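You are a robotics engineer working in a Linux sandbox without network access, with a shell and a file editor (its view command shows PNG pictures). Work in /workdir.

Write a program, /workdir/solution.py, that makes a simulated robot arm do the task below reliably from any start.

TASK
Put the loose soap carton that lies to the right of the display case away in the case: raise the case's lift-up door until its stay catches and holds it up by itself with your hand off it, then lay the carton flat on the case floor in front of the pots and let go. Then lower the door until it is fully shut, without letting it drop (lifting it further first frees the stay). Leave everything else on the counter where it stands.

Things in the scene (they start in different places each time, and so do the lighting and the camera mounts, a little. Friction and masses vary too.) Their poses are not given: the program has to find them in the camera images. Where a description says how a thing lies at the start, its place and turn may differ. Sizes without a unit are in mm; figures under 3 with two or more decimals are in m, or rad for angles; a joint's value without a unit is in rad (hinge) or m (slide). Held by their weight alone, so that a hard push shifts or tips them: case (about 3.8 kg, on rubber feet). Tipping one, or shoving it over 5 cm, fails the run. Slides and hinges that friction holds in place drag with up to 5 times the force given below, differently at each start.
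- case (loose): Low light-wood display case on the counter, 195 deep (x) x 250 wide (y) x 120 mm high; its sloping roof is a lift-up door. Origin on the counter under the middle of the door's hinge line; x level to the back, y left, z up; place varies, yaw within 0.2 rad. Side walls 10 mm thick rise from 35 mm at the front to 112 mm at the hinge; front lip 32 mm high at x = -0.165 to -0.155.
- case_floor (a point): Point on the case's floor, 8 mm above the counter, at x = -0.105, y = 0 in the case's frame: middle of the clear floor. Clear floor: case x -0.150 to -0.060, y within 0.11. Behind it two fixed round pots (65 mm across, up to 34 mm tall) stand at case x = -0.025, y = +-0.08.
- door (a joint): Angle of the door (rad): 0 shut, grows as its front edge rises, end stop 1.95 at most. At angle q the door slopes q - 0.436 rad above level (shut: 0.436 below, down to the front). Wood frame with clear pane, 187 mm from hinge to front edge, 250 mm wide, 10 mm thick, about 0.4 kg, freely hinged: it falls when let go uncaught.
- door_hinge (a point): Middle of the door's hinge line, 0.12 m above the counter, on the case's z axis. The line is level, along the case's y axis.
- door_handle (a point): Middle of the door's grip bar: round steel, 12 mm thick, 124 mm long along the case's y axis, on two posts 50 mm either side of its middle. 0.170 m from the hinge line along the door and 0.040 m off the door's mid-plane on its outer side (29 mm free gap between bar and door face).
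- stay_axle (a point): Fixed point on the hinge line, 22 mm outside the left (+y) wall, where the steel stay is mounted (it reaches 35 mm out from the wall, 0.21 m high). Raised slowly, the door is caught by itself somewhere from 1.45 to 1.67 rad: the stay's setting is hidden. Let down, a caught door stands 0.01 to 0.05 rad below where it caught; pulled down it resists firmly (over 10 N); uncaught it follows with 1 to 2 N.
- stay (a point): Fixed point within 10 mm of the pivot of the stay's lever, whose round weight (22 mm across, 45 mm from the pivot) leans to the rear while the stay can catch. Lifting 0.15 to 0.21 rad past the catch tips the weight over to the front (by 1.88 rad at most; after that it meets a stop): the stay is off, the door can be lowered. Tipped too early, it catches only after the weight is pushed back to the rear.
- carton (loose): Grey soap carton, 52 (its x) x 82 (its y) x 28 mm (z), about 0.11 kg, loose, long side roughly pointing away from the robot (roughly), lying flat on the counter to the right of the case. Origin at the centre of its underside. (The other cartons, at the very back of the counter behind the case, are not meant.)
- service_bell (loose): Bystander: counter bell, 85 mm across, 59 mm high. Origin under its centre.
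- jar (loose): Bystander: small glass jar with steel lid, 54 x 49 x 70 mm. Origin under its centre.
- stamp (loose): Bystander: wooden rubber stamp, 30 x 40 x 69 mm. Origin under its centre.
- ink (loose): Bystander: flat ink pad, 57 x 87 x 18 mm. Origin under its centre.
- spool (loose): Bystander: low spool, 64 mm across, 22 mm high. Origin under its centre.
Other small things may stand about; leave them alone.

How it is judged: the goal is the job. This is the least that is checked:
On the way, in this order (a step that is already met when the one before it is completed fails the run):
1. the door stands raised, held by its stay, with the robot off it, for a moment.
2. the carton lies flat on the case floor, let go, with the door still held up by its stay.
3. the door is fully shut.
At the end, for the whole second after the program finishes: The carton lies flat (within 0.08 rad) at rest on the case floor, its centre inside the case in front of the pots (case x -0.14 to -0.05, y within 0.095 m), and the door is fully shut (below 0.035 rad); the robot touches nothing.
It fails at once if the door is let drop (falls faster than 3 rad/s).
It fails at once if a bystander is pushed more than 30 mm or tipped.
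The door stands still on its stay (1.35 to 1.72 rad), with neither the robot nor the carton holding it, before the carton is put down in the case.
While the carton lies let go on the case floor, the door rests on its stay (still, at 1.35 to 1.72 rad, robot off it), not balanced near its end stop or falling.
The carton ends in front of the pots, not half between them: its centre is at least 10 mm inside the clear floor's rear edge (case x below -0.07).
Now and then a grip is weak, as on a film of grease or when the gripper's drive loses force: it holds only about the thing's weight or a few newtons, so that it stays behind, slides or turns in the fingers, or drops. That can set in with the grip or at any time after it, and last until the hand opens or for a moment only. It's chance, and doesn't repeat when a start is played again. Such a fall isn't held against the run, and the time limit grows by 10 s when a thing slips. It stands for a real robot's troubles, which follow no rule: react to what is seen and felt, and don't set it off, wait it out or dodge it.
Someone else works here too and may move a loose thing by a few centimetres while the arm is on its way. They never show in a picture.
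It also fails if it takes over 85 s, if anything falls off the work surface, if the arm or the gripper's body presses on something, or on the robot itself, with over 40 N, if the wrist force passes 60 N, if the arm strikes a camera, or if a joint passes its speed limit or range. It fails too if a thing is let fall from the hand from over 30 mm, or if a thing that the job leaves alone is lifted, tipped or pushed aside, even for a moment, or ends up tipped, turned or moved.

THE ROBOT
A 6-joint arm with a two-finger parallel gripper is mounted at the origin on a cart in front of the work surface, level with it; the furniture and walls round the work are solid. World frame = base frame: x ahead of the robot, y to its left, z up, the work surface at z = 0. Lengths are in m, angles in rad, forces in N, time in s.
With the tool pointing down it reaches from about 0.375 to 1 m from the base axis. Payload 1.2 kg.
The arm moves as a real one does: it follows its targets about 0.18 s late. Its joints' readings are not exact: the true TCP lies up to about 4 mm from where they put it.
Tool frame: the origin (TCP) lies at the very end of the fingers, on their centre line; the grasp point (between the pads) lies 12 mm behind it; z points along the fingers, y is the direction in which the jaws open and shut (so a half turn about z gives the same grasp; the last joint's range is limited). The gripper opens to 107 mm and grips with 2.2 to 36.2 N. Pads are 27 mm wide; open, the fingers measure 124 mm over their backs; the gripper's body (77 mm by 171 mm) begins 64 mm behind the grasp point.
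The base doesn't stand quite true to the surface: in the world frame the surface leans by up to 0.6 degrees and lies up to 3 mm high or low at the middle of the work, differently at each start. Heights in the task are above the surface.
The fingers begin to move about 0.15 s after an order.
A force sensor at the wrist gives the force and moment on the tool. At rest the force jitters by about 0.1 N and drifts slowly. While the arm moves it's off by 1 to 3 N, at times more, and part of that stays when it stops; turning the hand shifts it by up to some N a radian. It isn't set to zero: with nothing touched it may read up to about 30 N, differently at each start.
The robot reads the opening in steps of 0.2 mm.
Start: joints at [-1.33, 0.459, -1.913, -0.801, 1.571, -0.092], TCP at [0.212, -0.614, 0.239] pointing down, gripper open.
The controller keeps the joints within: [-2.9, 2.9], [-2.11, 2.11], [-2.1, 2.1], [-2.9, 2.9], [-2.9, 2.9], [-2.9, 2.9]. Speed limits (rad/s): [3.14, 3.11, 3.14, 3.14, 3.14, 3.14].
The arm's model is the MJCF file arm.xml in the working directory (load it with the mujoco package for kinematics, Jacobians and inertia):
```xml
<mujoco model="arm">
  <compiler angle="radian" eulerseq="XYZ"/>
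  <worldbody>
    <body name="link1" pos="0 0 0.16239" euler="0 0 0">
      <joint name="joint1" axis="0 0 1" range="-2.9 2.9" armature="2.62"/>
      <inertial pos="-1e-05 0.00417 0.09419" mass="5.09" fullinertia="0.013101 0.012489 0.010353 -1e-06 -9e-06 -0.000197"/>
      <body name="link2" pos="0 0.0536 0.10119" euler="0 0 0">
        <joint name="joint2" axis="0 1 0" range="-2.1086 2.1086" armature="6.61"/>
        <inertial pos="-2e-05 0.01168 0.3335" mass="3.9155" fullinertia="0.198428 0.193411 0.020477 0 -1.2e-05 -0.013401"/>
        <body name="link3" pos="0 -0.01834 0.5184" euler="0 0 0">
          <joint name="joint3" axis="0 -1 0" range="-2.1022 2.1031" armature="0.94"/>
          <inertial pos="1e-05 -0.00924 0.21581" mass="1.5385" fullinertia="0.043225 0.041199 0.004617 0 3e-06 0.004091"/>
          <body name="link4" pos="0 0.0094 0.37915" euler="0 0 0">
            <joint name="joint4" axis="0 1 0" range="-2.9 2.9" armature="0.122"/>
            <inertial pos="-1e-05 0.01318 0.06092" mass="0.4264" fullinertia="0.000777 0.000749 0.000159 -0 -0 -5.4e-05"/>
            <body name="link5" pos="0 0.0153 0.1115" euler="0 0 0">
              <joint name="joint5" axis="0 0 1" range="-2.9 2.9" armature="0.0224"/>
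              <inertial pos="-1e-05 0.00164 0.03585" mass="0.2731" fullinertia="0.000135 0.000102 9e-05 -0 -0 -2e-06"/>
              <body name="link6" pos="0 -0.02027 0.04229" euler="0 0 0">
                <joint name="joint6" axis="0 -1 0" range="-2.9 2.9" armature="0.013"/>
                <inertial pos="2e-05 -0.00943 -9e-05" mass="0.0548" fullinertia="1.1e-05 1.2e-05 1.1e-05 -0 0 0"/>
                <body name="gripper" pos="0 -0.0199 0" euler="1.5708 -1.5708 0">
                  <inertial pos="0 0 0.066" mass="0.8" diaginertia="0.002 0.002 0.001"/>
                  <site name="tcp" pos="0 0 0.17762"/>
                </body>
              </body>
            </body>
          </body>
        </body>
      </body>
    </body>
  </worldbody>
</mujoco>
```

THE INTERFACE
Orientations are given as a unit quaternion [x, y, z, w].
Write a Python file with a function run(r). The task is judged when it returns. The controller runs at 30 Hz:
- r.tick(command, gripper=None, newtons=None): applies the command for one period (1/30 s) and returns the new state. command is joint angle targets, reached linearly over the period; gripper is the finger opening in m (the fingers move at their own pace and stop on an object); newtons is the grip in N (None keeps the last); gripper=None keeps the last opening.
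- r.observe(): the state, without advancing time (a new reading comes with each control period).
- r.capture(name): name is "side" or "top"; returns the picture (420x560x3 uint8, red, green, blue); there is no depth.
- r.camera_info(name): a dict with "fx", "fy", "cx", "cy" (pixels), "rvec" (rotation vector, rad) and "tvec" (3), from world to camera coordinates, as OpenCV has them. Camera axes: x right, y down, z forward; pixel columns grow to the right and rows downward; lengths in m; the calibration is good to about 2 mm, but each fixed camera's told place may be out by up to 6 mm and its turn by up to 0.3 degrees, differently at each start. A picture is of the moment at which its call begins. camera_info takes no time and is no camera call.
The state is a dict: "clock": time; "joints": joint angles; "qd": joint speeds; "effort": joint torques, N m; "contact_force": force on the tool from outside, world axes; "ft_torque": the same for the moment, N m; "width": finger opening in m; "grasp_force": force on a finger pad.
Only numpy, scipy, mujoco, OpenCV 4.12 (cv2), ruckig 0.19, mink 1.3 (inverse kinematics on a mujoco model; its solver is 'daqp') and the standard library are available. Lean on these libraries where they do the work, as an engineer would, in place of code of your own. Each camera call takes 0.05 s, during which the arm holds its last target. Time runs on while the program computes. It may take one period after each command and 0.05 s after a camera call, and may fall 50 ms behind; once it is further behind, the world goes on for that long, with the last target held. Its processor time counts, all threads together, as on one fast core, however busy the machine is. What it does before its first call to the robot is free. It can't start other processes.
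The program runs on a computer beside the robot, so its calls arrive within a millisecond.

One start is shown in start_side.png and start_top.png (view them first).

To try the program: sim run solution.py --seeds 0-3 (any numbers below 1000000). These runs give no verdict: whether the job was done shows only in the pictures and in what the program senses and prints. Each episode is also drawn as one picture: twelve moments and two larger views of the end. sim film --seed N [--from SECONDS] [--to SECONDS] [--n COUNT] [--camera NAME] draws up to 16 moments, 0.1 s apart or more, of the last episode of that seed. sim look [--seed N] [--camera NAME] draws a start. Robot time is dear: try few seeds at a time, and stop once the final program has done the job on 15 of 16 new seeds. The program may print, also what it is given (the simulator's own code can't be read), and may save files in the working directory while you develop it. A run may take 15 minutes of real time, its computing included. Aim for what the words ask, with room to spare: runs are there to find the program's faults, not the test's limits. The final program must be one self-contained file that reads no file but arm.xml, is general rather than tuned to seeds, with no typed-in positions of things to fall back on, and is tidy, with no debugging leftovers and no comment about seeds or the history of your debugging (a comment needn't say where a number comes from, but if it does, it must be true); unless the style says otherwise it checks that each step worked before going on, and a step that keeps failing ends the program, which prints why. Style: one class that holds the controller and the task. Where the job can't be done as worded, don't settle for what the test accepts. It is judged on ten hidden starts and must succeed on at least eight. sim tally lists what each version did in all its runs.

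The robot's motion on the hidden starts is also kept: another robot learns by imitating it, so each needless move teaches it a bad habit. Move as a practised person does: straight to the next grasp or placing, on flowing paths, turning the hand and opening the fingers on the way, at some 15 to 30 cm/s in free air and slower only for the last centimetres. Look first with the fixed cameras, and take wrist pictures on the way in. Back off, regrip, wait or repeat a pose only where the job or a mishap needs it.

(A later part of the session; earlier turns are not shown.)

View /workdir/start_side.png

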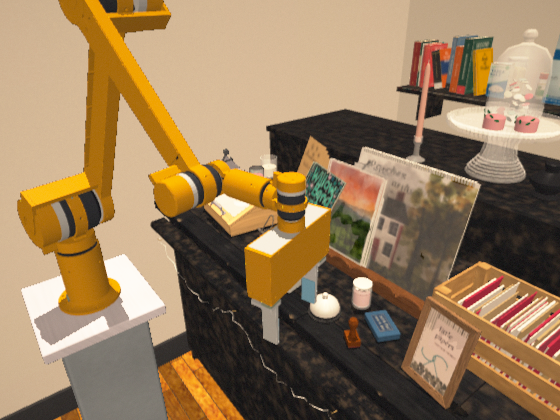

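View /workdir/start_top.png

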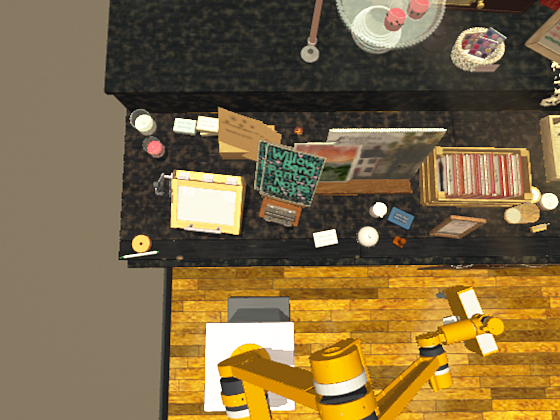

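```bash
cd /workdir; cp solution.py dev/core0.py; cat > solution.py <<'E'
"""Put the soap carton away: raise the case's door onto its stay, lay the carton inside, shut the door.

The work lies so close to the base that the arm needs its wrist flipped (joint 5 negative), which puts
the joint 4 motor ahead of the hand. To keep that motor clear of the raised door, the hand leans far
back while it places the carton. The carton is picked with as much of that lean as the elbow allows
and rolled flat between the pads for the rest.

Poses of things are (x, y, yaw) on the counter. "Point" means the grasp point between the pads.
"""
import itertools
from types import SimpleNamespace

import cv2
import mujoco
import numpy as np
from ruckig import InputParameter, Ruckig, Trajectory
from scipy.interpolate import BSpline
from scipy.ndimage import gaussian_filter1d, maximum_filter1d
from scipy.optimize import brentq, least_squares, minimize
from scipy.spatial.transform import Rotation

DT = 1 / 30
X, Y, Z = np.eye(3)
CUBE = np.array(list(itertools.product((-1, 1), repeat=3)), float)
ATTEMPTS = 4

# Robot
PAD_DEPTH = 0.012               # grasp point to fingertips
FINGER = 0.009                  # finger thickness
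MAX_OPENING = 0.107
ELBOW_LIMIT = 2.08
JOINT_SPEED = 1.5
CRUISE = 0.28
BUMP_FORCE = 8.0
CART_TOP = (0.150, 0.160)       # half sizes of the white plate the arm is bolted to
ARM_PARTS = ("forearm", "motor", "wrist", "flange", "palm", "lug", "fingers")

# Case
HINGE_HEIGHT = 0.12
DOOR_SLOPE = 0.436
BAR = (0.170, 0.040)            # along the door, off the door
FLOOR_HEIGHT = 0.008
LIP_X = -0.155
CASE_PARTS = ("lip", "left wall", "right wall", "left pot", "right pot")

# Working the door
DOOR_TILT = np.radians(30)      # the hand keeps this lean while the bar turns between the pads
BAR_GRIP = 12.0
CATCH_TRIES = (1.56, 1.69, 1.76)  # no step is long enough to pass the catch and tip the weight too
LOWEST_REST = 1.38
HIGHEST_LIFT = 1.89

# Carton
CARTON = np.array([0.052, 0.082, 0.028])
GRASP_HEIGHT = 0.023
CARTON_GRIP = 22.0
PIVOT_GRIP = 5.0


class Failure(Exception):
    """A step could not be done; the message says why."""


class CartonStower:
    def __init__(self, robot):
        self.build_model()
        self.r = robot
        self.state = robot.observe()
        self.q = np.array(self.state["joints"])     # last joint target
        self.step = np.zeros(6)                     # its last change
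        self.cameras = {name: self.read_camera(name) for name in ("top", "side")}
        self.case = self.carton = None
        self.case_offset = np.zeros(3)              # where the hand felt the case, less where it was seen
        self.side_offset = np.zeros(3)              # carton in the top camera, less in the side camera
        self.clutter = np.zeros((0, 3))
        self.angle = 0.0                            # door angle the hand is aiming at
        self.rest_angle = self.lifted_to = None
        self.give = 0.0                             # how far the hand has yielded along its fingers
        self.free_force = self.force

    # ------------------------------------------------------------------ geometry

    def build_model(self):
        """Add rough shapes of the arm, the case and a held carton to the kinematic model."""
        spec = mujoco.MjSpec.from_file("arm.xml")

        def cylinder(body, name, ends, radius):
            body.add_geom(name=name, type=mujoco.mjtGeom.mjGEOM_CYLINDER, fromto=ends, size=(radius, 0, 0))

        def box(body, name, centre, half, pitch=0.0):
            body.add_geom(name=name, type=mujoco.mjtGeom.mjGEOM_BOX, pos=centre, size=half,
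                          quat=(np.cos(pitch / 2), 0, np.sin(pitch / 2), 0))

        cylinder(spec.body("link2"), "upper arm", (0, .02, 0, 0, .02, .518), .04)
        cylinder(spec.body("link3"), "elbow", (0, -.03, 0, 0, .14, 0), .05)
        cylinder(spec.body("link3"), "forearm", (0, -.015, 0, 0, -.025, .379), .028)
        cylinder(spec.body("link4"), "motor", (0, -.093, 0, 0, .02, 0), .032)
        cylinder(spec.body("link4"), "wrist", (0, .015, .03, 0, .015, .13), .027)
        cylinder(spec.body("link6"), "flange", (0, -.03, 0, 0, .062, 0), .025)
        box(spec.body("gripper"), "palm", (0, 0, .0586), (.022, .0855, .043))
        box(spec.body("gripper"), "lug", (-.039, 0, .083), (.018, .02, .018))
        box(spec.body("gripper"), "fingers", (0, 0, .1396), (.0135, .062, .038))
        box(spec.body("gripper"), "load", (0, 0, .17), CARTON / 2)
        case = spec.worldbody.add_body(name="case", mocap=True)
        box(case, "lip", (-.16, 0, .016), (.005, .125, .016))
        for side, y in (("left", 1), ("right", -1)):
            box(case, side + " wall", (-.074, .12 * y, .0554), (.091, .005, .02), -DOOR_SLOPE)
            cylinder(case, side + " pot", (-.025, .08 * y, 0, -.025, .08 * y, .042), .0325)
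        box(spec.worldbody.add_body(name="door", mocap=True), "door", (-.0935, 0, 0), (.0935, .125, .005))
        self.model = spec.compile()
        self.model.geom_sameframe[:] = 0
        self.data = mujoco.MjData(self.model)
        self.geom = {self.model.geom(i).name: i for i in range(self.model.ngeom)}

    def fk(self, q):
        self.data.qpos[:] = q
        mujoco.mj_kinematics(self.model, self.data)
        rot = self.data.site_xmat[0].reshape(3, 3).copy()
        return self.data.site_xpos[0] - PAD_DEPTH * rot[:, 2], rot

    def ik(self, point, rot):
        """Closed form, because the branch matters: elbow up, wrist flipped."""
        offset, shoulder, upper, fore, link, hand = .05996, .26358, .5184, .37915, .15379, .21779
        wrist = point - (hand - PAD_DEPTH) * rot[:, 2]
        reach = np.sqrt(max(wrist[0] ** 2 + wrist[1] ** 2 - offset ** 2, 0))
        q1 = np.arctan2(wrist[1], wrist[0]) - np.arctan2(offset, reach)
        local = self.yaw(-q1) @ rot
        pitch = np.pi + np.arctan2(-local[2, 2], local[0, 2])
        axis = np.array([np.sin(pitch), 0, np.cos(pitch)])
        x, z = reach - link * axis[0], wrist[2] - shoulder - link * axis[2]
        bend = np.arccos(np.clip((x * x + z * z - upper ** 2 - fore ** 2) / (2 * upper * fore), -1, 1))
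        q2 = np.arctan2(x, z) - np.arctan2(fore * np.sin(bend), upper + fore * np.cos(bend))
        return np.array([q1, q2, -bend, pitch - q2 - bend, -np.arccos(-local[1, 2]),
                         np.arctan2(-axis @ local[:, 1], axis @ local[:, 0])])

    def reachable_tilt(self, point, heading, tilt):
        """The lean nearest to `tilt` that the elbow's range allows at this point."""
        def excess(t):
            return -self.ik(point, self.hand(heading, t))[2] - ELBOW_LIMIT
        if excess(tilt) <= 0:
            return tilt
        if excess(0.0) > 0:
            raise Failure("a pose lies too close to the robot's base")
        return brentq(excess, 0.0, tilt, xtol=1e-3)

    def lean(self, point, heading, tilt, roll=0.0):
        return self.ik(point, self.hand(heading, self.reachable_tilt(point, heading, tilt), roll))

    @staticmethod
    def yaw(angle):
        c, s = np.cos(angle), np.sin(angle)
        return np.array([[c, -s, 0], [s, c, 0], [0, 0, 1]])

    def hand(self, heading, tilt, roll=0.0):
        """Fingers `tilt` off straight down, towards `heading`; at roll 0 the jaws shut level."""
        c, s = np.cos(tilt), np.sin(tilt)
        return self.yaw(heading) @ np.array([[-c, 0, s], [0, 1, 0], [-s, 0, -c]]) @ self.yaw(roll)

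    def to_world(self, pose, points):
        return np.asarray(points) @ self.yaw(pose[2]).T + (pose[0], pose[1], 0)

    def to_local(self, pose, points):
        return (np.asarray(points) - (pose[0], pose[1], 0)) @ self.yaw(pose[2])

    @staticmethod
    def door_point(along, off, y=0.0, angle=0.0):
        c, s = np.cos(angle - DOOR_SLOPE), np.sin(angle - DOOR_SLOPE)
        return np.array([-along * c + off * s, y, HINGE_HEIGHT + along * s + off * c])

    def pose_scene(self, grasp):
        """Put the open case, the fingers and the carton in them into the model."""
        x, y, yaw = self.case
        self.data.mocap_pos[:] = (x, y, 0), (x, y, HINGE_HEIGHT)
        turns = Rotation.from_euler("ZY", [(yaw, 0), (yaw, self.rest_angle - DOOR_SLOPE)])
        self.data.mocap_quat[:] = np.roll(turns.as_quat(), 1, axis=1)
        self.model.geom_size[self.geom["fingers"], 1] = grasp.opening / 2 + FINGER
        load, into_hand = self.model.geom("load"), self.hand(0, grasp.tilt).T
        load.size[:] = grasp.length / 2, grasp.width / 2, CARTON[2] / 2
        load.pos[:] = (self.model.site_pos[0] - PAD_DEPTH * Z
                       + into_hand @ (grasp.shift, 0, CARTON[2] / 2 - GRASP_HEIGHT))
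        mujoco.mju_mat2Quat(load.quat, into_hand.flatten())

    def gap(self, parts, others):
        """Least distance between two sets of shapes, at the joints last given to fk."""
        return min(mujoco.mj_geomDistance(self.model, self.data, self.geom[a], self.geom[b], .05, None)
                   for a in parts for b in others)

    def clutter_gap(self, parts):
        """Least distance from box-shaped parts to the clutter, at the joints last given to fk."""
        near = self.clutter[abs(self.clutter - self.data.site_xpos[0]).max(1) < .19]
        least = .05
        for i in (self.geom[part] for part in parts):
            local = (near - self.data.geom_xpos[i]) @ self.data.geom_xmat[i].reshape(3, 3)
            outside = np.maximum(abs(local) - self.model.geom_size[i], 0)
            least = np.sqrt(np.einsum("ij,ij->i", outside, outside).min(initial=least ** 2))
        return least

    # ------------------------------------------------------------------ motion

    def tick(self, q=None, width=None, newtons=None):
        q = self.q if q is None else np.array(q)
        self.step, self.q = q - self.q, q
        self.state = self.r.tick(q, width, newtons)

    def wait(self, seconds, width=None, newtons=None):
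        for _ in range(round(seconds / DT)):
            self.tick(None, width, newtons)

    def halt(self):
        """Stop where the arm is, not where its target has run ahead to."""
        self.tick(self.state["joints"])
        self.tick()

    @property
    def force(self):
        return np.array(self.state["contact_force"])

    @property
    def point(self):
        return self.fk(self.state["joints"])[0]

    @staticmethod
    def ramp(start, end, speed, accel, v_start=0.0, v_end=0.0):
        """A jerk-limited move of one number, sampled at the control rate."""
        move, profile = InputParameter(1), Trajectory(1)
        move.current_position, move.current_velocity = [start], [v_start]
        move.target_position, move.target_velocity = [end], [v_end]
        move.max_velocity, move.max_acceleration, move.max_jerk = [speed], [accel], [8 * accel]
        Ruckig(1).calculate(move, profile)
        times = np.linspace(0, profile.duration, max(2, round(profile.duration / DT) + 1))[1:]
        return np.array([profile.at_time(t)[0][0] for t in times])

    @staticmethod
    def spline(corners):
        """A curve that rounds the corners of a joint-space polygon, so it keeps within joint ranges."""
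        corners = np.array(corners)
        degree = min(2, len(corners) - 1)
        knots = np.r_[[0] * degree, np.linspace(0, 1, len(corners) - degree + 1), [1] * degree]
        return BSpline(knots, corners, degree)

    def timed_path(self, corners, arrive, through=False):
        """Joint targets along a spline that carries on from the present motion and slows for bends."""
        speed_now = np.linalg.norm(self.fk(self.q + self.step)[0] - self.fk(self.q)[0]) / DT
        moving = speed_now > .02
        curve = self.spline([self.q] + [self.q + 2 * self.step] * int(moving) + list(corners))
        u = np.linspace(0, 1, 120)
        joints = curve(u)
        moves = np.diff([self.fk(q)[0] for q in joints], axis=0)
        steps = np.linalg.norm(moves, axis=1) + 1e-7
        done = np.cumsum(steps) - steps / 2
        bend = np.linalg.norm(np.gradient(moves / steps[:, None], axis=0), axis=1) / steps
        pace = np.maximum(np.sqrt(bend / .9), abs(np.diff(joints, axis=0)).max(1) / JOINT_SPEED / steps)
        limit = np.minimum(CRUISE, 1 / pace)
        limit = np.sqrt((limit ** 2 + 2 * .7 * abs(done - done[:, None])).min(1))
        limit = np.minimum(limit, (speed_now if moving else .08) + 4 * done)
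        limit = np.minimum(limit, arrive + 3.5 * (steps.sum() - done))
        times = np.r_[0, np.cumsum(steps / limit)]
        return curve(np.interp(self.ramp(0, times[-1], 1, 5, float(moving), float(through)), times, u))

    def travel(self, corners, arrive=.04, through=False, width=None, looks=(), look=None, holding=None):
        """Follow a path. Returns "done", "bumped", "dropped", or "moved" when `look` says so.

        `look` is called at the distances from the end given in `looks` (a list, which is used up).
        `width` is ordered once the hand is well on its way; `holding` is the width of a held thing.
        """
        joints = self.timed_path(corners, arrive, through)
        points = np.array([self.fk(q)[0] for q in joints])
        recent = [self.force]
        for i, (q, point) in enumerate(zip(joints, points)):
            self.tick(q, width if i >= len(joints) // 2 else None)
            recent = recent[-12:] + [self.force]
            if holding and self.state["width"] < holding - .008:
                self.brake()
                return "dropped"
            if np.linalg.norm(recent[-1] - recent[0]) > BUMP_FORCE:
                self.halt()
                return "bumped"
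            if looks and np.linalg.norm(points[-1] - point) < looks[0]:
                looks.pop(0)
                if look():
                    return "moved"
        if not through:
            self.step = np.zeros(6)
        return "done"

    def brake(self):
        for _ in range(7):
            self.tick(self.q + .7 * self.step)
        self.tick()

    def creep(self, points, rot, push, holding=None):
        """Step through close points until pushed up with `push` newtons; True if that happened."""
        start = self.force[2]
        for point in points:
            self.tick(self.ik(point, rot))
            if self.force[2] - start > push:
                self.halt()
                return True
            if holding and self.state["width"] < holding - .008:
                break
        self.step = np.zeros(6)
        return False

    # ------------------------------------------------------------------ vision

    def read_camera(self, name):
        info = self.r.camera_info(name)
        rot = Rotation.from_rotvec(info["rvec"]).as_matrix()
        return SimpleNamespace(rot=rot, eye=-rot.T @ info["tvec"], focus=np.array([info["fx"], info["fy"]]),
                               centre=np.array([info["cx"], info["cy"]]))

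    @staticmethod
    def project(camera, points):
        local = (np.asarray(points) - camera.eye) @ camera.rot.T
        return camera.focus * local[..., :2] / local[..., 2:] + camera.centre

    @staticmethod
    def unproject(camera, pixels, height):
        flat = (pixels - camera.centre) / camera.focus
        rays = flat @ camera.rot[:2] + camera.rot[2]
        return camera.eye + rays * (height - camera.eye[2]) / rays[..., 2:]

    def snap(self, name):
        """A picture, with a mask of the pixels that the arm does not cover."""
        camera, image = self.cameras[name], self.r.capture(name)
        free = np.ones(image.shape[:2], np.uint8)
        self.fk(self.state["joints"])
        for i in (self.geom[part] for part in ARM_PARTS + ("upper arm", "elbow")):
            size = self.model.geom_size[i]
            half = size if size[2] else size[[0, 0, 1]]
            corners = (CUBE * (half + .004)) @ self.data.geom_xmat[i].reshape(3, 3).T + self.data.geom_xpos[i]
            cv2.fillConvexPoly(free, cv2.convexHull(self.project(camera, corners).round().astype(np.int32)), 0)
        return SimpleNamespace(camera=camera, image=image, free=free)

    @staticmethod
    def edge(start, end, outward, channel, count=10):
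        """Samples of a straight edge that darkens outward: rows of point, direction, outward, colour channel."""
        start, end = np.array(start, float), np.array(end, float)
        points = start + np.linspace(.1, .9, count)[:, None] * (end - start)
        return np.c_[points, np.tile([*(end - start), *outward, channel], (count, 1))]

    def find_edges(self, view, pose, edges, reach):
        """Sub-pixel places and normals of the edge samples; which are in sight, and which were found."""
        world, turn = self.to_world(pose, edges[:, :3]), self.yaw(pose[2]).T
        pixels = self.project(view.camera, world)
        normal = (self.project(view.camera, world + .01 * edges[:, 3:6] @ turn) - pixels)[:, ::-1] * (1, -1)
        outward = self.project(view.camera, world + .001 * edges[:, 6:9] @ turn) - pixels
        normal *= (np.sign((normal * outward).sum(1)) / np.linalg.norm(normal, axis=1))[:, None]
        offsets = np.arange(-reach - 1, reach + 1.01, .25)
        grid = (pixels[:, None] + offsets[:, None] * normal[:, None]).astype(np.float32)
        in_sight = cv2.remap(view.free, grid, None, cv2.INTER_NEAREST).all(1)
        profile = cv2.remap(view.image, grid, None, cv2.INTER_LINEAR).astype(float)
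        profile = profile[np.arange(len(edges)), :, edges[:, 9].astype(int)]
        drop, offsets = profile[:, :-8] - profile[:, 8:], offsets[4:-4]
        contrast = drop.max(1)
        near = abs(offsets - offsets[drop.argmax(1)][:, None]) < 1.5
        weight = np.clip(drop - .7 * contrast[:, None], 0, None) * near + 1e-9
        pixels += (weight @ offsets / weight.sum(1))[:, None] * normal
        return pixels, normal, in_sight, in_sight & (contrast > 25)

    def fit_edges(self, view, pose, edges):
        """Refine a pose on the edges in sight; None unless they match and fix it in both directions."""
        for reach in (3, 2):
            pixels, normal, in_sight, found = self.find_edges(view, pose, edges, reach)
            if found.sum() < 14:
                return None
            fit = least_squares(
                lambda p: ((pixels - self.project(view.camera, self.to_world(p, edges[:, :3]))) * normal).sum(1)[found],
                pose, loss="soft_l1", f_scale=.3, x_scale=(.003, .003, .03), ftol=1e-3)
            pose = fit.x
        agree = normal[found][abs(fit.fun) < .9]
        return pose if len(agree) > .7 * in_sight.sum() and np.linalg.eigvalsh(agree.T @ agree)[0] > 4 else None

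    def match_outline(self, view, shade, corners, around, radius, yaws, allowed=None):
        """Rough pose of the convex shape `corners` whose silhouette best fits the shade function."""
        height = corners[:, 2].mean()
        anchor = self.project(view.camera, (*around[:2], height))
        hulls = [self.project(view.camera, self.to_world((*around[:2], yaw), corners)) - anchor for yaw in yaws]
        half = int(np.abs(hulls).max()) + 4
        region = self.project(view.camera, CUBE * (radius, radius, 0) + (*around[:2], height))
        size = view.free.shape[::-1]
        u0, v0 = np.clip(region.min(0) - half, 0, size).astype(int)
        u1, v1 = np.clip(region.max(0) + half, 0, size).astype(int)
        score = (shade(view.image[v0:v1, u0:u1].astype(np.float32)) - .5) * view.free[v0:v1, u0:u1]
        places = self.unproject(view.camera, np.dstack(np.meshgrid(np.arange(u0, u1), np.arange(v0, v1))), height)
        barred = abs(places[..., :2] - around[:2]).max(2) > radius
        if allowed:
            barred |= ~allowed(places)
        best, pose = -np.inf, None
        for yaw, hull in zip(yaws, hulls):
            inside = np.zeros((2 * half + 1,) * 2, np.float32)
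            cv2.fillConvexPoly(inside, cv2.convexHull((hull + half).round().astype(np.int32)), 1)
            rim = cv2.dilate(inside, np.ones((5, 5))) - inside
            match = cv2.filter2D(score, -1, inside / inside.sum() - rim / rim.sum()) - 9 * barred
            pixel = np.unravel_index(match.argmax(), match.shape)
            if match[pixel] > best:
                best, pose = match[pixel], np.array([*places[pixel][:2], yaw])
        return pose

    @staticmethod
    def bright(image):
        return np.clip((image[..., 0] - 90) / 50, 0, 1)

    @staticmethod
    def pale(image):
        red, blue = image[..., 0], image[..., 2]
        return np.clip((np.minimum(red, blue) - 85) / 35, 0, 1) * np.clip((blue / (red + 1) - .62) / .14, 0, 1)

    def calibrate(self, view):
        """Correct the top camera's told pose on the cart's plate, which is centred on the robot's base."""
        a, b = CART_TOP
        edges = np.vstack([self.edge((a, -b, 0), (a, b, 0), X, 2, 20), self.edge((-a, b, 0), (a, b, 0), Y, 2, 20),
                           self.edge((-a, b / 2, 0), (-a, b, 0), -X, 2), self.edge((0, -b, 0), (a, -b, 0), -Y, 2)])
        pixels, normal, _, found = self.find_edges(view, np.zeros(3), edges, 5)
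        told = view.camera

        def corrected(error):
            turn = Rotation.from_rotvec(.0025 * error[3:]).as_matrix()
            return SimpleNamespace(**{**vars(told), "eye": told.eye + .003 * error[:3], "rot": turn @ told.rot})

        def residual(error):
            return np.r_[((pixels - self.project(corrected(error), edges[:, :3])) * normal).sum(1)[found], .7 * error]

        view.camera = self.cameras["top"] = corrected(least_squares(residual, np.zeros(6), loss="soft_l1").x)

    def see_shut_case(self, view, around, radius, yaws):
        """Pose of the case from its shut door; None if no shut door is seen."""
        def door(along, y):
            return self.door_point(along, .005, y)
        down, middle = door(1, 0) - door(0, 0), -.07 * X
        corners = np.array([p for y in (-.125, .125) for p in (door(.187, y), door(0, y), (.03, y, .12))])
        edges = np.vstack([
            self.edge(door(.187, .07), door(.187, .125), down, 1, 5),
            self.edge(door(.187, -.07), door(.187, -.125), down, 1, 5),
            self.edge(door(.09, .125), door(.187, .125), Y, 1),
            self.edge(door(0, -.125), door(.187, -.125), -Y, 1),
            self.edge((.028, -.11, .12), (.028, .11, .12), X, 1),
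            self.edge(door(.028, -.103), door(.028, .103), -down, 2),
            self.edge(door(.155, -.103), door(.155, .103), down, 2),
            self.edge(door(.028, .103), door(.155, .103), Y, 2),
            self.edge(door(.028, -.103), door(.155, -.103), -Y, 2)])
        rough = self.match_outline(view, self.bright, corners - middle, self.to_world(around, middle), radius, yaws)
        return self.fit_edges(view, np.array([*self.to_world(rough, -middle)[:2], rough[2]]), edges)

    def see_open_case(self, view):
        """Pose of the open case from its lip and walls, near where it was; None if they are not seen."""
        corners = np.array([(x, y, z) for y in (-.125, .125) for x, top in ((-.165, .032), (.03, .112)) for z in (0, top)])
        edges = np.vstack([self.edge((-.165, -.125, .016), (-.165, .125, .016), -X, 0, 20),
                           self.edge((-.165, -.125, 0), (0, -.125, 0), -Y, 0),
                           self.edge((-.165, .125, .035), (-.09, .125, .07), Y, 0)])
        last = self.case - self.case_offset
        pose = self.fit_edges(view, last, edges)
        if pose is None:
            rough = self.match_outline(view, self.bright, corners, last, .05, last[2] + np.arange(-.16, .17, .08))
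            pose = self.fit_edges(view, rough, edges)
        return pose

    def see_carton(self, view, around, radius, yaws, allowed=None, base=0.0):
        """Pose of the carton lying flat at height `base`; None if it is not seen."""
        corners = (CUBE + Z) * CARTON / 2 + base * Z
        pose = self.match_outline(view, self.pale, corners, around, radius, yaws, allowed)
        pixels = self.project(view.camera, self.to_world(pose, corners)).astype(np.float32)
        ring = corners[cv2.convexHull(pixels, returnPoints=False)[:, 0]]
        edges = [self.edge(a, b, (a + b) / 2 - corners.mean(0), 2, round(np.linalg.norm(b - a) / .006))
                 for a, b in zip(ring, np.roll(ring, 1, axis=0))]
        return self.fit_edges(view, pose, np.vstack(edges))

    def search_carton(self, view):
        """Look for the carton anywhere on the counter to the right of the case."""
        def beside_case(places):
            local = self.to_local(self.case, places)
            return (local[..., 1] < -.13) & (places[..., 0] < self.case[0]) & (np.hypot(places[..., 0], places[..., 1]) > .38)
        around = np.array([self.case[0] - .15, self.case[1] - .42])
        return self.see_carton(view, around, .32, np.arange(0, np.pi, .2), beside_case)

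    def see_clutter(self, view):
        """Points that may lie inside things around the carton: the cones behind all that is not dark counter."""
        cell = .005
        xs, ys = np.arange(.3, self.case[0] + .05, cell), np.arange(self.carton[1] - .25, self.case[1] - .1, cell)
        grid = np.stack(np.broadcast_arrays(xs[:, None], ys, CARTON[2]), -1)
        pixels = self.project(view.camera, grid).astype(np.float32)
        value = cv2.remap(view.image, pixels, None, cv2.INTER_LINEAR).max(2)
        light = cv2.morphologyEx((value > np.percentile(value, 25) + 60).astype(np.uint8), cv2.MORPH_OPEN, np.ones((2, 2)))
        on_counter = np.maximum.accumulate(cv2.erode(1 - light, np.ones((5, 5))), axis=0)
        case = self.to_local(self.case, grid)
        known = ((abs(self.to_local(self.carton, grid))[..., :2] < CARTON[:2] / 2 + .01).all(2)
                 | (case[..., 1] > -.14) & (case[..., 0] > -.18))
        things = light & on_counter & cv2.remap(view.free, pixels, None, cv2.INTER_NEAREST) & ~known
        things = cv2.morphologyEx(things, cv2.MORPH_CLOSE, np.ones((3, 3)))
        count, labels, stats, _ = cv2.connectedComponentsWithStats(things)
        depth = cv2.distanceTransform(things, cv2.DIST_L2, 3) * cell
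        heights = np.zeros(things.shape)
        for i in range(1, count):
            blob, area = labels == i, stats[i, cv2.CC_STAT_AREA] * cell ** 2
            radius = np.sqrt(area / np.pi)
            if .033 < radius < .046 and depth[blob].max() > .85 * radius:     # the bell's dome
                heights[blob] = np.minimum(.02 + 1.5 * depth[blob], .06)
            elif area > 2e-4:
                heights[blob] = .072 if radius < .05 else .12
        layers = []
        for z in np.arange(.012, .125, .012):
            layer = (heights >= z - 1e-6).astype(np.uint8)
            rim = layer > cv2.erode(layer, np.ones((3, 3)))
            layers.append(self.unproject(view.camera, pixels[rim | (layer > 0) & (heights < z + .011)], z))
        self.clutter = np.vstack(layers)

    def survey(self):
        view = self.snap("top")
        self.calibrate(view)
        self.case = self.see_shut_case(view, np.array([.7, .1, 0]), .35, np.arange(-.24, .25, .08))
        if self.case is None:
            raise Failure("the case is not to be seen")
        self.carton = self.search_carton(view)
        if self.carton is None:
            raise Failure("the carton is not to be seen")
        self.see_clutter(view)

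    def update_case(self, seen, tolerance):
        """Take over a new sighting of the case if it differs from the last; True if so."""
        if seen is None or np.linalg.norm((seen + self.case_offset - self.case) * (1, 1, .15)) < tolerance:
            return False
        self.case = seen + self.case_offset
        return True

    def look_at_shut_case(self):
        return self.see_shut_case(self.snap("top"), self.case, .06, self.case[2] + np.array([-.14, -.07, 0, .07, .14]))

    def look_at_carton(self):
        """The carton near its last place, from above or else from the side; None if neither shows it."""
        yaws = self.carton[2] + np.arange(-.6, .61, .2)
        if np.linalg.norm(self.point[:2] - self.carton[:2]) > .14:
            pose = self.see_carton(self.snap("top"), self.carton, .07, yaws)
            if pose is not None:
                return pose
        pose = self.see_carton(self.snap("side"), self.carton - self.side_offset, .07, yaws)
        return None if pose is None else pose + self.side_offset

    def carton_in_case(self, pose):
        """Whether the side camera shows the carton's top face where it was laid."""
        view = self.snap("side")
        face = np.array(list(itertools.product(np.linspace(-.018, .018, 5), np.linspace(-.03, .03, 7),
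                                               [FLOOR_HEIGHT + CARTON[2]])))
        u, v = self.project(view.camera, self.to_world(pose - self.side_offset, face)).round().astype(int).T
        return self.pale(view.image[v, u].astype(np.float32)).mean() > .4

    # ------------------------------------------------------------------ the door

    def bar_joints(self, angle, back=0.0):
        rot = self.hand(self.case[2], DOOR_TILT, np.pi / 2)
        bar = self.to_world(self.case, self.door_point(*BAR, angle=angle))
        return self.ik(bar + (.002 + self.give - back) * rot[:, 2], rot)

    def door_axes(self, angle):
        """Unit vectors at the bar: away from the hinge, and the way it moves as the door rises."""
        x, _, z = (self.door_point(*BAR, angle=angle) - HINGE_HEIGHT * Z) / np.hypot(*BAR)
        return np.array([[x, 0, z], [z, 0, -x]]) @ self.yaw(self.case[2]).T

    def felt_angle(self):
        x, _, z = self.to_local(self.case, self.point)
        return np.arctan2(z - HINGE_HEIGHT, -x) + DOOR_SLOPE - np.arctan2(BAR[1], BAR[0])

    def grip_bar(self, angle):
        """Shut the jaws on the bar; on a shut door, yield to them until it lies midway. True if it is held."""
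        jaw = self.hand(self.case[2], DOOR_TILT, np.pi / 2)[:, 1]
        self.angle, self.free_force, settled = angle, self.force, 0
        for i in range(50):
            self.tick(self.bar_joints(angle), 0.0, BAR_GRIP)
            if i < 6:
                self.free_force = self.force
            push = (self.force - self.free_force) @ jaw
            if angle == 0:
                shift = self.yaw(self.case[2])[:, 0] * np.sign(push) * np.clip(abs(push) - 1, 0, 6) * 6e-5
                self.case, self.case_offset = self.case + shift, self.case_offset + shift
            settled = settled + 1 if self.state["width"] < .014 and (angle > 0 or abs(push) < 2) else 0
            if settled > 2:
                break
        self.step = np.zeros(6)
        return .008 < self.state["width"] < .018

    def swing(self, target, speed, resistance, v_start=0.0, v_end=0.0):
        """Turn the door by its bar, yielding along the fingers to keep the load off the hinge.

        Returns "done", "lost", or "blocked" once the force against the motion has grown by `resistance`.
        """
        sign = np.sign(target - self.angle)
        fingers = self.hand(self.case[2], DOOR_TILT)[:, 2]
        start = self.force @ self.door_axes(self.angle)[1]
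        angles = self.ramp(self.angle, target, speed, 2.5, sign * v_start, sign * v_end)
        for self.angle in np.r_[angles, [target] * (0 if v_end else 5)]:
            self.tick(self.bar_joints(self.angle))
            felt = self.felt_angle()
            outward, upward = self.door_axes(felt)
            strain = (self.force - self.free_force) @ outward
            self.give += np.sign(strain) * max(abs(strain) - 2, 0) * (outward @ fingers) * 5e-5
            self.give = np.clip(self.give, -.006, .006)
            if self.state["width"] < .006:
                self.brake()
                return "lost"
            if sign * (start - self.force @ upward) > resistance or abs(strain) > 25:
                self.angle = felt - sign * .012
                self.tick(self.bar_joints(self.angle))
                self.step = np.zeros(6)
                return "blocked"
        return "done"

    def let_go_of_bar(self):
        self.tick(None, .030)
        for _ in range(20):
            if self.state["width"] > .022:
                break
            self.tick()

    def back_off_bar(self, distance):
        """Open the jaws and draw the hand back along its fingers."""
        self.let_go_of_bar()
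        point, rot = self.fk(self.q)
        self.travel([self.ik(point - distance * rot[:, 2], rot)], arrive=.15)
        self.give = 0.0

    def reach_shut_bar(self):
        """Go to the shut door's bar, following the case if it is moved meanwhile. True on arrival."""
        looks, outcome = [.25, .09], "moved"
        while outcome == "moved":
            corners = [self.bar_joints(0, .035), self.bar_joints(0)]
            if np.linalg.norm(self.fk(self.q)[0] - self.fk(corners[-1])[0]) > .15:
                corners.insert(0, self.bar_joints(0, .09))
            outcome = self.travel(corners, width=.05, looks=looks,
                                  look=lambda: self.update_case(self.look_at_shut_case(), .003))
        return outcome == "done"

    def raise_onto_stay(self):
        """Lift the held door in steps, feeling for the stay after each. False if the bar slips out."""
        outcome = self.swing(LOWEST_REST - .03, .9, 14, v_end=.35)
        lowest, v_start = LOWEST_REST, .35
        for top in CATCH_TRIES:
            if outcome == "done":
                outcome = self.swing(top, .35, 8, v_start=v_start)
            if outcome == "blocked":
                self.swing(0.0, .6, 8)
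                raise Failure("the door jams on the way up")
            if outcome == "done":
                outcome = self.swing(lowest, .2, 4.5)
            if outcome == "blocked":
                self.rest_angle, self.lifted_to = self.angle, top
                return True
            if outcome == "lost":
                return False
            lowest, v_start = top - .08, 0.0
        self.swing(0.0, .6, 8)
        raise Failure("the stay does not catch the door")

    def open_door(self):
        for _ in range(ATTEMPTS):
            if self.reach_shut_bar() and self.grip_bar(0.0) and self.raise_onto_stay():
                return
            self.back_off_bar(.08)
            seen = self.look_at_shut_case()
            if seen is None:
                raise Failure("the bar was lost and the door is not seen shut")
            self.update_case(seen, 0)
        raise Failure("the door's bar keeps escaping the grip")

    def lower_door(self):
        """Lift the held door off its stay and lower it onto the case. False if the bar slips out."""
        top = min(self.rest_angle + .28, self.lifted_to + .23, HIGHEST_LIFT)
        for extra in (0, .03, .06):
            if self.swing(top + extra, .45, 6) == "lost":
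                return False
            outcome = self.swing(self.rest_angle + .05, .45, 6, v_end=.25)
            if outcome == "done":
                outcome = self.swing(self.rest_angle - .08, .25, 5, v_start=.25, v_end=.25)
            if outcome != "blocked":
                break
        else:
            raise Failure("the stay does not come off")
        if outcome == "done":
            outcome = self.swing(.09, .9, 14, v_start=.25, v_end=.15)
        if outcome == "done":
            outcome = self.swing(-.04, .15, 5, v_start=.15)
        if outcome == "blocked" and self.angle > .06:
            raise Failure("something keeps the door from shutting")
        return outcome != "lost"

    def way_to_raised_bar(self):
        """From inside the case, out over the lip and round the door's edge; or straight from near the bar."""
        corners = [self.bar_joints(self.rest_angle + .01, back) for back in (.075, .03, 0)]
        point, rot = self.fk(self.q)
        if point[2] < HINGE_HEIGHT:
            edge = self.door_point(.187, 0, 0, self.rest_angle)
            heading = np.arctan2(rot[1, 2], rot[0, 2])
            outside = self.to_world(self.case, edge + (-.085, 0, .01))
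            return [self.lean(point + .06 * Z, heading, np.arccos(-rot[2, 2])),
                    self.lean(outside, self.case[2], np.radians(42), np.pi / 3)] + corners
        return corners[1:]

    def shut_door(self, laid):
        for _ in range(ATTEMPTS):
            arrived = self.travel(self.way_to_raised_bar(), width=.032) == "done"
            if laid is not None and arrived and not self.carton_in_case(laid):
                raise Failure("the carton is not seen where it was laid")
            laid = None
            lowered = arrived and self.grip_bar(self.rest_angle + .01) and self.lower_door()
            self.back_off_bar(.07)
            if lowered or self.look_at_shut_case() is not None:
                return
            self.update_case(self.see_open_case(self.snap("top")), .005)
        raise Failure("the raised door's bar keeps escaping the grip")

    # ------------------------------------------------------------------ the carton

    def plan_grasp(self):
        """Choose the pair of faces and the lean: as much as the elbow and the clutter allow."""
        bearing = np.arctan2(self.carton[1], self.carton[0])
        options = []
        for turn in range(4):
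            heading = (self.carton[2] + turn * np.pi / 2 + np.pi) % (2 * np.pi) - np.pi
            if abs(heading - bearing) > np.radians(75):
                continue
            length, width = CARTON[:2] if turn % 2 == 0 else CARTON[1::-1]
            shift = max(length / 2 - .03, 0)
            point = self.to_world((*self.carton[:2], heading), (-shift, 0, GRASP_HEIGHT))
            most = self.reachable_tilt(point, heading, np.radians(48))
            for tilt in np.arange(most, np.radians(10), -np.radians(7)):
                grasp = SimpleNamespace(point=point, heading=heading, tilt=tilt, length=length, width=width,
                                        shift=shift, opening=min(width + .026, MAX_OPENING))
                self.pose_scene(grasp)
                self.fk(self.ik(point, self.hand(heading, tilt)))
                gap = min(self.clutter_gap(("fingers", "palm", "lug")), self.gap(ARM_PARTS, CASE_PARTS + ("door",)))
                options.append((100 * min(gap, .014) + tilt - .5 * (heading - bearing) ** 2, gap, grasp))
                if gap > .014:
                    break
        options = [option for option in options if option[1] > .002]
        if not options:
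            raise Failure("there is no room for the hand around the carton")
        return max(options, key=lambda option: option[0])[2]

    def way_to_carton(self, grasp):
        """Come down on the carton from above; from the raised door, first draw back off the bar."""
        corners = [self.lean(grasp.point + z * Z, grasp.heading, grasp.tilt) for z in (.14, .045, 0)]
        point, rot = self.fk(self.q)
        if np.linalg.norm(point - grasp.point) < .17:
            return corners[1:]
        if np.linalg.norm(point - self.fk(self.bar_joints(self.rest_angle))[0]) < .02:
            clear = self.to_world(self.case, self.door_point(.187, 0, -.1, self.rest_angle) + (-.09, 0, .05))
            return [self.bar_joints(self.rest_angle, .06), self.lean(clear, self.case[2], DOOR_TILT, np.pi / 3)] + corners
        return corners

    def carton_moved(self):
        seen = self.look_at_carton()
        if seen is None or np.linalg.norm((seen - self.carton) * (1, 1, .05)) < .004:
            return False
        self.carton = seen
        return True

    def pick(self):
        """Go and grip the carton. Returns the grasp, or None if the carton was missed."""
        looks, outcome = [.3, .1], "moved"
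        while outcome == "moved":
            grasp = self.plan_grasp()
            outcome = self.travel(self.way_to_carton(grasp), arrive=.025, width=grasp.opening,
                                  looks=looks, look=self.carton_moved)
        if outcome == "bumped":
            if np.linalg.norm(self.point - grasp.point) > .007:
                return None
            self.tick(self.ik(self.point + .002 * Z, self.hand(grasp.heading, grasp.tilt)))
        self.tick(None, 0.0, CARTON_GRIP)
        grasp.place = self.plan_place(grasp)
        for _ in range(25):
            if self.state["grasp_force"] > CARTON_GRIP / 2 or self.state["width"] < grasp.width - .008:
                break
            self.tick()
        self.wait(.07)
        return grasp if abs(self.state["width"] - grasp.width) < .005 else None

    def pivot_point(self, grasp, place, rock):
        """The grasp point while the carton stands on its near edge, its far end raised by `rock`."""
        arm = grasp.length / 2 - grasp.shift
        along = arm * np.cos(rock) - GRASP_HEIGHT * np.sin(rock) - grasp.length / 2
        height = FLOOR_HEIGHT + arm * np.sin(rock) + GRASP_HEIGHT * np.cos(rock)
        centre = self.to_world(self.case, place.centre)
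        return self.to_world((*centre[:2], self.case[2] + place.turn), (along, 0, height))

    def plan_place(self, grasp):
        """Choose the spot, turn and lean that leave the arm most room under the door and at the lip."""
        self.pose_scene(grasp)
        scale = np.array([.01, .04, .2, .1])

        def place_at(v):
            lip_gap, y, turn, tilt = v * scale
            depth = (grasp.length * np.cos(turn) + grasp.width * abs(np.sin(turn))) / 2
            return SimpleNamespace(centre=np.array([LIP_X + lip_gap + depth, y, 0]), turn=turn, tilt=tilt,
                                   rear=LIP_X + lip_gap + 2 * depth)

        def shortfalls(v):
            place = place_at(v)
            rot = self.hand(self.case[2] + place.turn, place.tilt)
            elbow = -self.ik(self.pivot_point(grasp, place, place.tilt - grasp.tilt), rot)[2]
            self.fk(self.ik(self.pivot_point(grasp, place, 0), rot))
            return np.array([(.025 - self.gap(("forearm", "motor", "wrist"), ("door",))) / .012,
                             (.010 - self.gap(("palm", "fingers"), ("lip",))) / .004,
                             (.015 - self.gap(("palm", "fingers"), CASE_PARTS[1:])) / .005,
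                             (.014 - v[0] * scale[0]) / .004,
                             (place.rear + .064) / .004,
                             (elbow - ELBOW_LIMIT + .015) / .004])

        def residual(v):
            return np.r_[np.maximum(shortfalls(v), 0), .15 * v[1], .15 * v[2], .2 * (v[3] - grasp.tilt / scale[3])]

        low, high = np.array([(.007, -.06, -.35, grasp.tilt), (.03, .06, .5, np.radians(63))]) / scale
        start = np.array([.013, 0, .02, np.radians(52)]) / scale
        fit = least_squares(residual, start, bounds=(low, high), diff_step=None, ftol=1e-3, max_nfev=25)
        if shortfalls(fit.x).max() > 1.9:
            raise Failure("the arm has no room to lay the carton under the raised door")
        return place_at(fit.x)

    def way_to_case(self, grasp):
        """The lowest and straightest carry that clears the clutter, the case and its door."""
        place = grasp.place
        heading = self.case[2] + place.turn
        here = self.fk(self.q)[0]
        touch = self.pivot_point(grasp, place, place.tilt - grasp.tilt)
        last = [self.lean(touch + z * Z, heading, place.tilt) for z in (.03, .012)]
        lifted = here[2] > GRASP_HEIGHT + .02
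        best = (-np.inf, None)
        for height, bow in ((.085, 0), (.085, .03), (.085, .06), (.105, .03), (.105, .06), (.105, .09), (.13, .06), (.17, .03)):
            corners = [] if lifted else [self.lean(np.r_[here[:2], height - .01], grasp.heading, grasp.tilt)]
            for share in (.25, .7):
                point = np.r_[here[:2] + share * (touch - here)[:2] - bow * X[:2], height]
                if not lifted or np.linalg.norm(point - here) > .06:
                    corners.append(self.lean(point, grasp.heading + share * (heading - grasp.heading), grasp.tilt))
            corners += [self.lean(np.r_[touch[:2], height], heading, place.tilt)] + last
            gap = np.inf
            for q in self.spline([self.q] + corners)(np.linspace(.12, .72, 22)):
                self.fk(q)
                gap = min(gap, self.clutter_gap(("load", "fingers", "palm")), self.gap(("motor", "wrist"), ("door",)),
                          self.gap(("load", "fingers", "palm"), ("lip", "right wall")))
                if gap < best[0]:
                    break
            if gap > best[0]:
                best = (gap, corners)
            if gap > .015:
                break
        return best[1]

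    def carry_and_lay(self, grasp):
        """Take the held carton into the case and let go. Returns its pose there, or None if it was dropped."""
        looks, outcome = [.27], "moved"
        while outcome == "moved":
            outcome = self.travel(self.way_to_case(grasp), arrive=.025, through=True, holding=grasp.width, looks=looks,
                                  look=lambda: self.update_case(self.see_open_case(self.snap("top")), .008))
            if outcome == "moved":
                grasp.place = self.plan_place(grasp)
        if outcome == "dropped":
            return None
        place = grasp.place
        point, rot = self.fk(self.q)
        flat = self.pivot_point(grasp, place, 0)
        if outcome == "bumped" and np.linalg.norm((point - flat) * (1, 1, .5)) > .025:
            raise Failure("the hand struck something while carrying the carton")
        if outcome == "done":
            descent = [np.r_[point[:2], z] for z in np.arange(point[2], flat[2] - .012, -.025 * DT)[1:]]
            self.creep(descent, rot, 2.5, grasp.width)
        if self.state["width"] < grasp.width - .008:
            return None
        rock = place.tilt - grasp.tilt
        if rock > np.radians(3):
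            self.tick(None, 0.0, PIVOT_GRIP)
            offset = self.fk(self.q)[0] - self.pivot_point(grasp, place, rock)
            arc = [self.pivot_point(grasp, place, a) + offset for a in self.ramp(rock, 0, .8, 5)]
            self.creep(arc + arc[-1:] * 3, rot, 7)
        self.open_jaws(min(grasp.width + .016, MAX_OPENING))
        across = np.pi / 2 if grasp.length > grasp.width else 0
        return np.array([*self.to_world(self.case, place.centre)[:2], self.case[2] + place.turn + across])

    def open_jaws(self, width):
        for _ in range(20):
            self.tick(None, width)
            if self.state["width"] > width - .008:
                break

    def find_carton_again(self):
        """After a miss or a drop: lift the hand clear and look for the carton."""
        point, rot = self.fk(self.q)
        heading, tilt = np.arctan2(rot[1, 2], rot[0, 2]), np.arccos(-rot[2, 2])
        if self.state["width"] > .03:
            self.open_jaws(MAX_OPENING)
        self.travel([self.lean(np.r_[point[:2], .15], heading, tilt)], arrive=.15)
        self.wait(.2)
        for name, offset in (("top", 0), ("side", self.side_offset)):
            seen = self.search_carton(self.snap(name))
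            if seen is not None:
                self.carton = seen + offset
                return
        raise Failure("the carton is not seen lying flat on the counter")

    def stow_carton(self):
        """Starts with the hand still on the raised door's bar. Returns the carton's pose in the case."""
        self.tick(None, .030)
        view = self.snap("top")
        seen = self.search_carton(view)
        if seen is not None:
            self.carton = seen
            self.see_clutter(view)
        seen = self.see_carton(self.snap("side"), self.carton, .03, self.carton[2:])
        if seen is not None:
            self.side_offset = self.carton - seen
        self.let_go_of_bar()
        for _ in range(ATTEMPTS):
            grasp = self.pick()
            laid = self.carry_and_lay(grasp) if grasp else None
            if laid is not None:
                self.give = 0.0
                return laid
            self.find_carton_again()
        raise Failure("the carton keeps escaping the grip")

    def run(self):
        try:
            self.survey()
            self.open_door()
            self.shut_door(self.stow_carton())
            print("Done: the carton is in the case and the door is shut.")
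        except Failure as reason:
            print(f"Stopped: {reason}.")


def run(r):
    CartonStower(r).run()
E
cat > dev/off.py <<'E'
import sys,time;sys.path.insert(0,'.');sys.path.insert(0,'dev')
from common import *
from solution import *
class Fake:
    def __init__(s,D): s.D=D
    def observe(s): return s.D['s']
    def camera_info(s,n): return s.D[n][1]
    def capture(s,n): return s.D[n][0]
def make(k):
    D=pickle.load(open(f'data/p{k}.pkl','rb'));T=CartonStower(Fake(D));T.survey();return T
def tm(f,*a):
    t=time.process_time();o=f(*a);return o,round((time.process_time()-t)*1e3)
if __name__=='__main__':
  out=[]
  for k in range(12):
    T,t0=tm(make,k);T.rest_angle=1.42
    g,t1=tm(T.plan_grasp);T.pose_scene(g);T.q=T.ik(g.point,T.hand(g.heading,g.tilt));T.fk(T.q);gap=T.clutter_gap(("fingers","palm","lug"))
    g.place,t2=tm(T.plan_place,g);p=g.place
    c,t3=tm(T.way_to_case,g)
    print(k,T.case,T.carton,'w%.0f h%.0f t%.0f gap%.0f'%(g.width*1e3,np.degrees(g.heading),np.degrees(g.tilt),gap*1e3),p.centre[:2],'turn%.0f t%.0f'%(np.degrees(p.turn),np.degrees(p.tilt)),T.fk(c[1])[0],len(T.clutter),t0,t1,t2,t3)
    im=T.r.capture('top')[140:280,190:400,::-1];im=cv2.resize(im,None,fx=2.8,fy=2.8)
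    for P,u in zip(T.clutter,T.project(T.cameras['top'],T.clutter)): cv2.circle(im,((u-(190,140)+.5)*2.8).astype(int),1,(255-int(P[2]*2000),0,int(P[2]*2000)),-1)
    cv2.polylines(im,[((T.project(T.cameras['top'],[T.fk(q)[0] for q in T.spline([T.q]+c)(np.linspace(0,1,50))])-(190,140))*2.8).astype(int)],False,(0,255,0))
    out.append(im)
  cv2.imwrite('m.png',np.vstack([np.hstack(out[i:i+3]) for i in range(0,12,3)]))
E
python dev/off.py
```

View /workdir/m.png

```text
0 [0.6462 0.2138 0.1769] [ 0.459  -0.2657  2.7285] w82 h-24 t48 gap38 [-0.1149 -0.0075] turn0 t50 [ 0.3877 -0.1528  0.105 ] 6645 645 6 19 187
1 [0.6476 0.1255 0.0239] [ 0.4279 -0.3442  0.0981] w82 h6 t48 gap34 [-0.1143 -0.0036] turn1 t51 [ 0.394  -0.2284  0.13  ] 7664 686 5 27 236
2 [0.6241 0.1442 0.0327] [ 0.4676 -0.3401  2.9545] w82 h-11 t48 gap16 [-0.114   0.0242] turn-1 t52 [ 0.4176 -0.2139  0.13  ] 5789 713 5 60 176
3 [ 0.6246  0.1702 -0.0428] [ 0.4208 -0.3047 -0.0215] w82 h-1 t48 gap23 [-0.1151 -0.0018] turn-0 t54 [ 0.3523 -0.1852  0.105 ] 5668 664 6 56 127
4 [0.6676 0.1934 0.0816] [ 0.4953 -0.3187  0.573 ] w52 h-57 t27 gap24 [-0.1014 -0.0005] turn-0 t52 [ 0.4728 -0.1864  0.17  ] 8703 481 13 20 214
5 [0.6575 0.1432 0.0948] [ 0.4571 -0.2833  2.9157] w82 h-13 t48 gap50 [-0.1149 -0.0039] turn0 t49 [ 0.4186 -0.1804  0.105 ] 7513 637 9 26 122
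6 [ 0.6464  0.1318 -0.0499] [ 0.5228 -0.3247  0.4699] w52 h-63 t27 gap22 [-0.1014 -0.0013] turn0 t53 [ 0.4886 -0.202   0.17  ] 5652 374 14 25 161
7 [0.6224 0.1807 0.0717] [ 0.5129 -0.2724  0.3529] w82 h20 t41 gap17 [-0.1149  0.0219] turn-0 t53 [ 0.4799 -0.1558  0.17  ] 5677 584 14 49 176
8 [0.6641 0.1471 0.1092] [ 0.4507 -0.219   0.6654] w82 h38 t48 gap50 [-0.1152  0.    ] turn1 t52 [ 0.415  -0.1307  0.105 ] 5924 423 10 6 122
9 [ 0.6272  0.1326 -0.0046] [ 0.4395 -0.2936  2.9004] w82 h-14 t48 gap36 [-0.1127  0.0094] turn-2 t52 [ 0.3979 -0.1845  0.13  ] 5548 352 8 30 152
10 [0.624  0.2163 0.1336] [ 0.5214 -0.3442  2.6594] w82 h-28 t48 gap17 [-0.1144 -0.0111] turn1 t52 [ 0.4887 -0.2107  0.17  ] 5981 425 3 36 221
11 [0.6324 0.1998 0.0229] [ 0.4901 -0.2969  0.1438] w82 h8 t48 gap50 [-0.1132 -0.0154] turn1 t54 [ 0.4068 -0.1772  0.105 ] 5568 341 9 16 120
```

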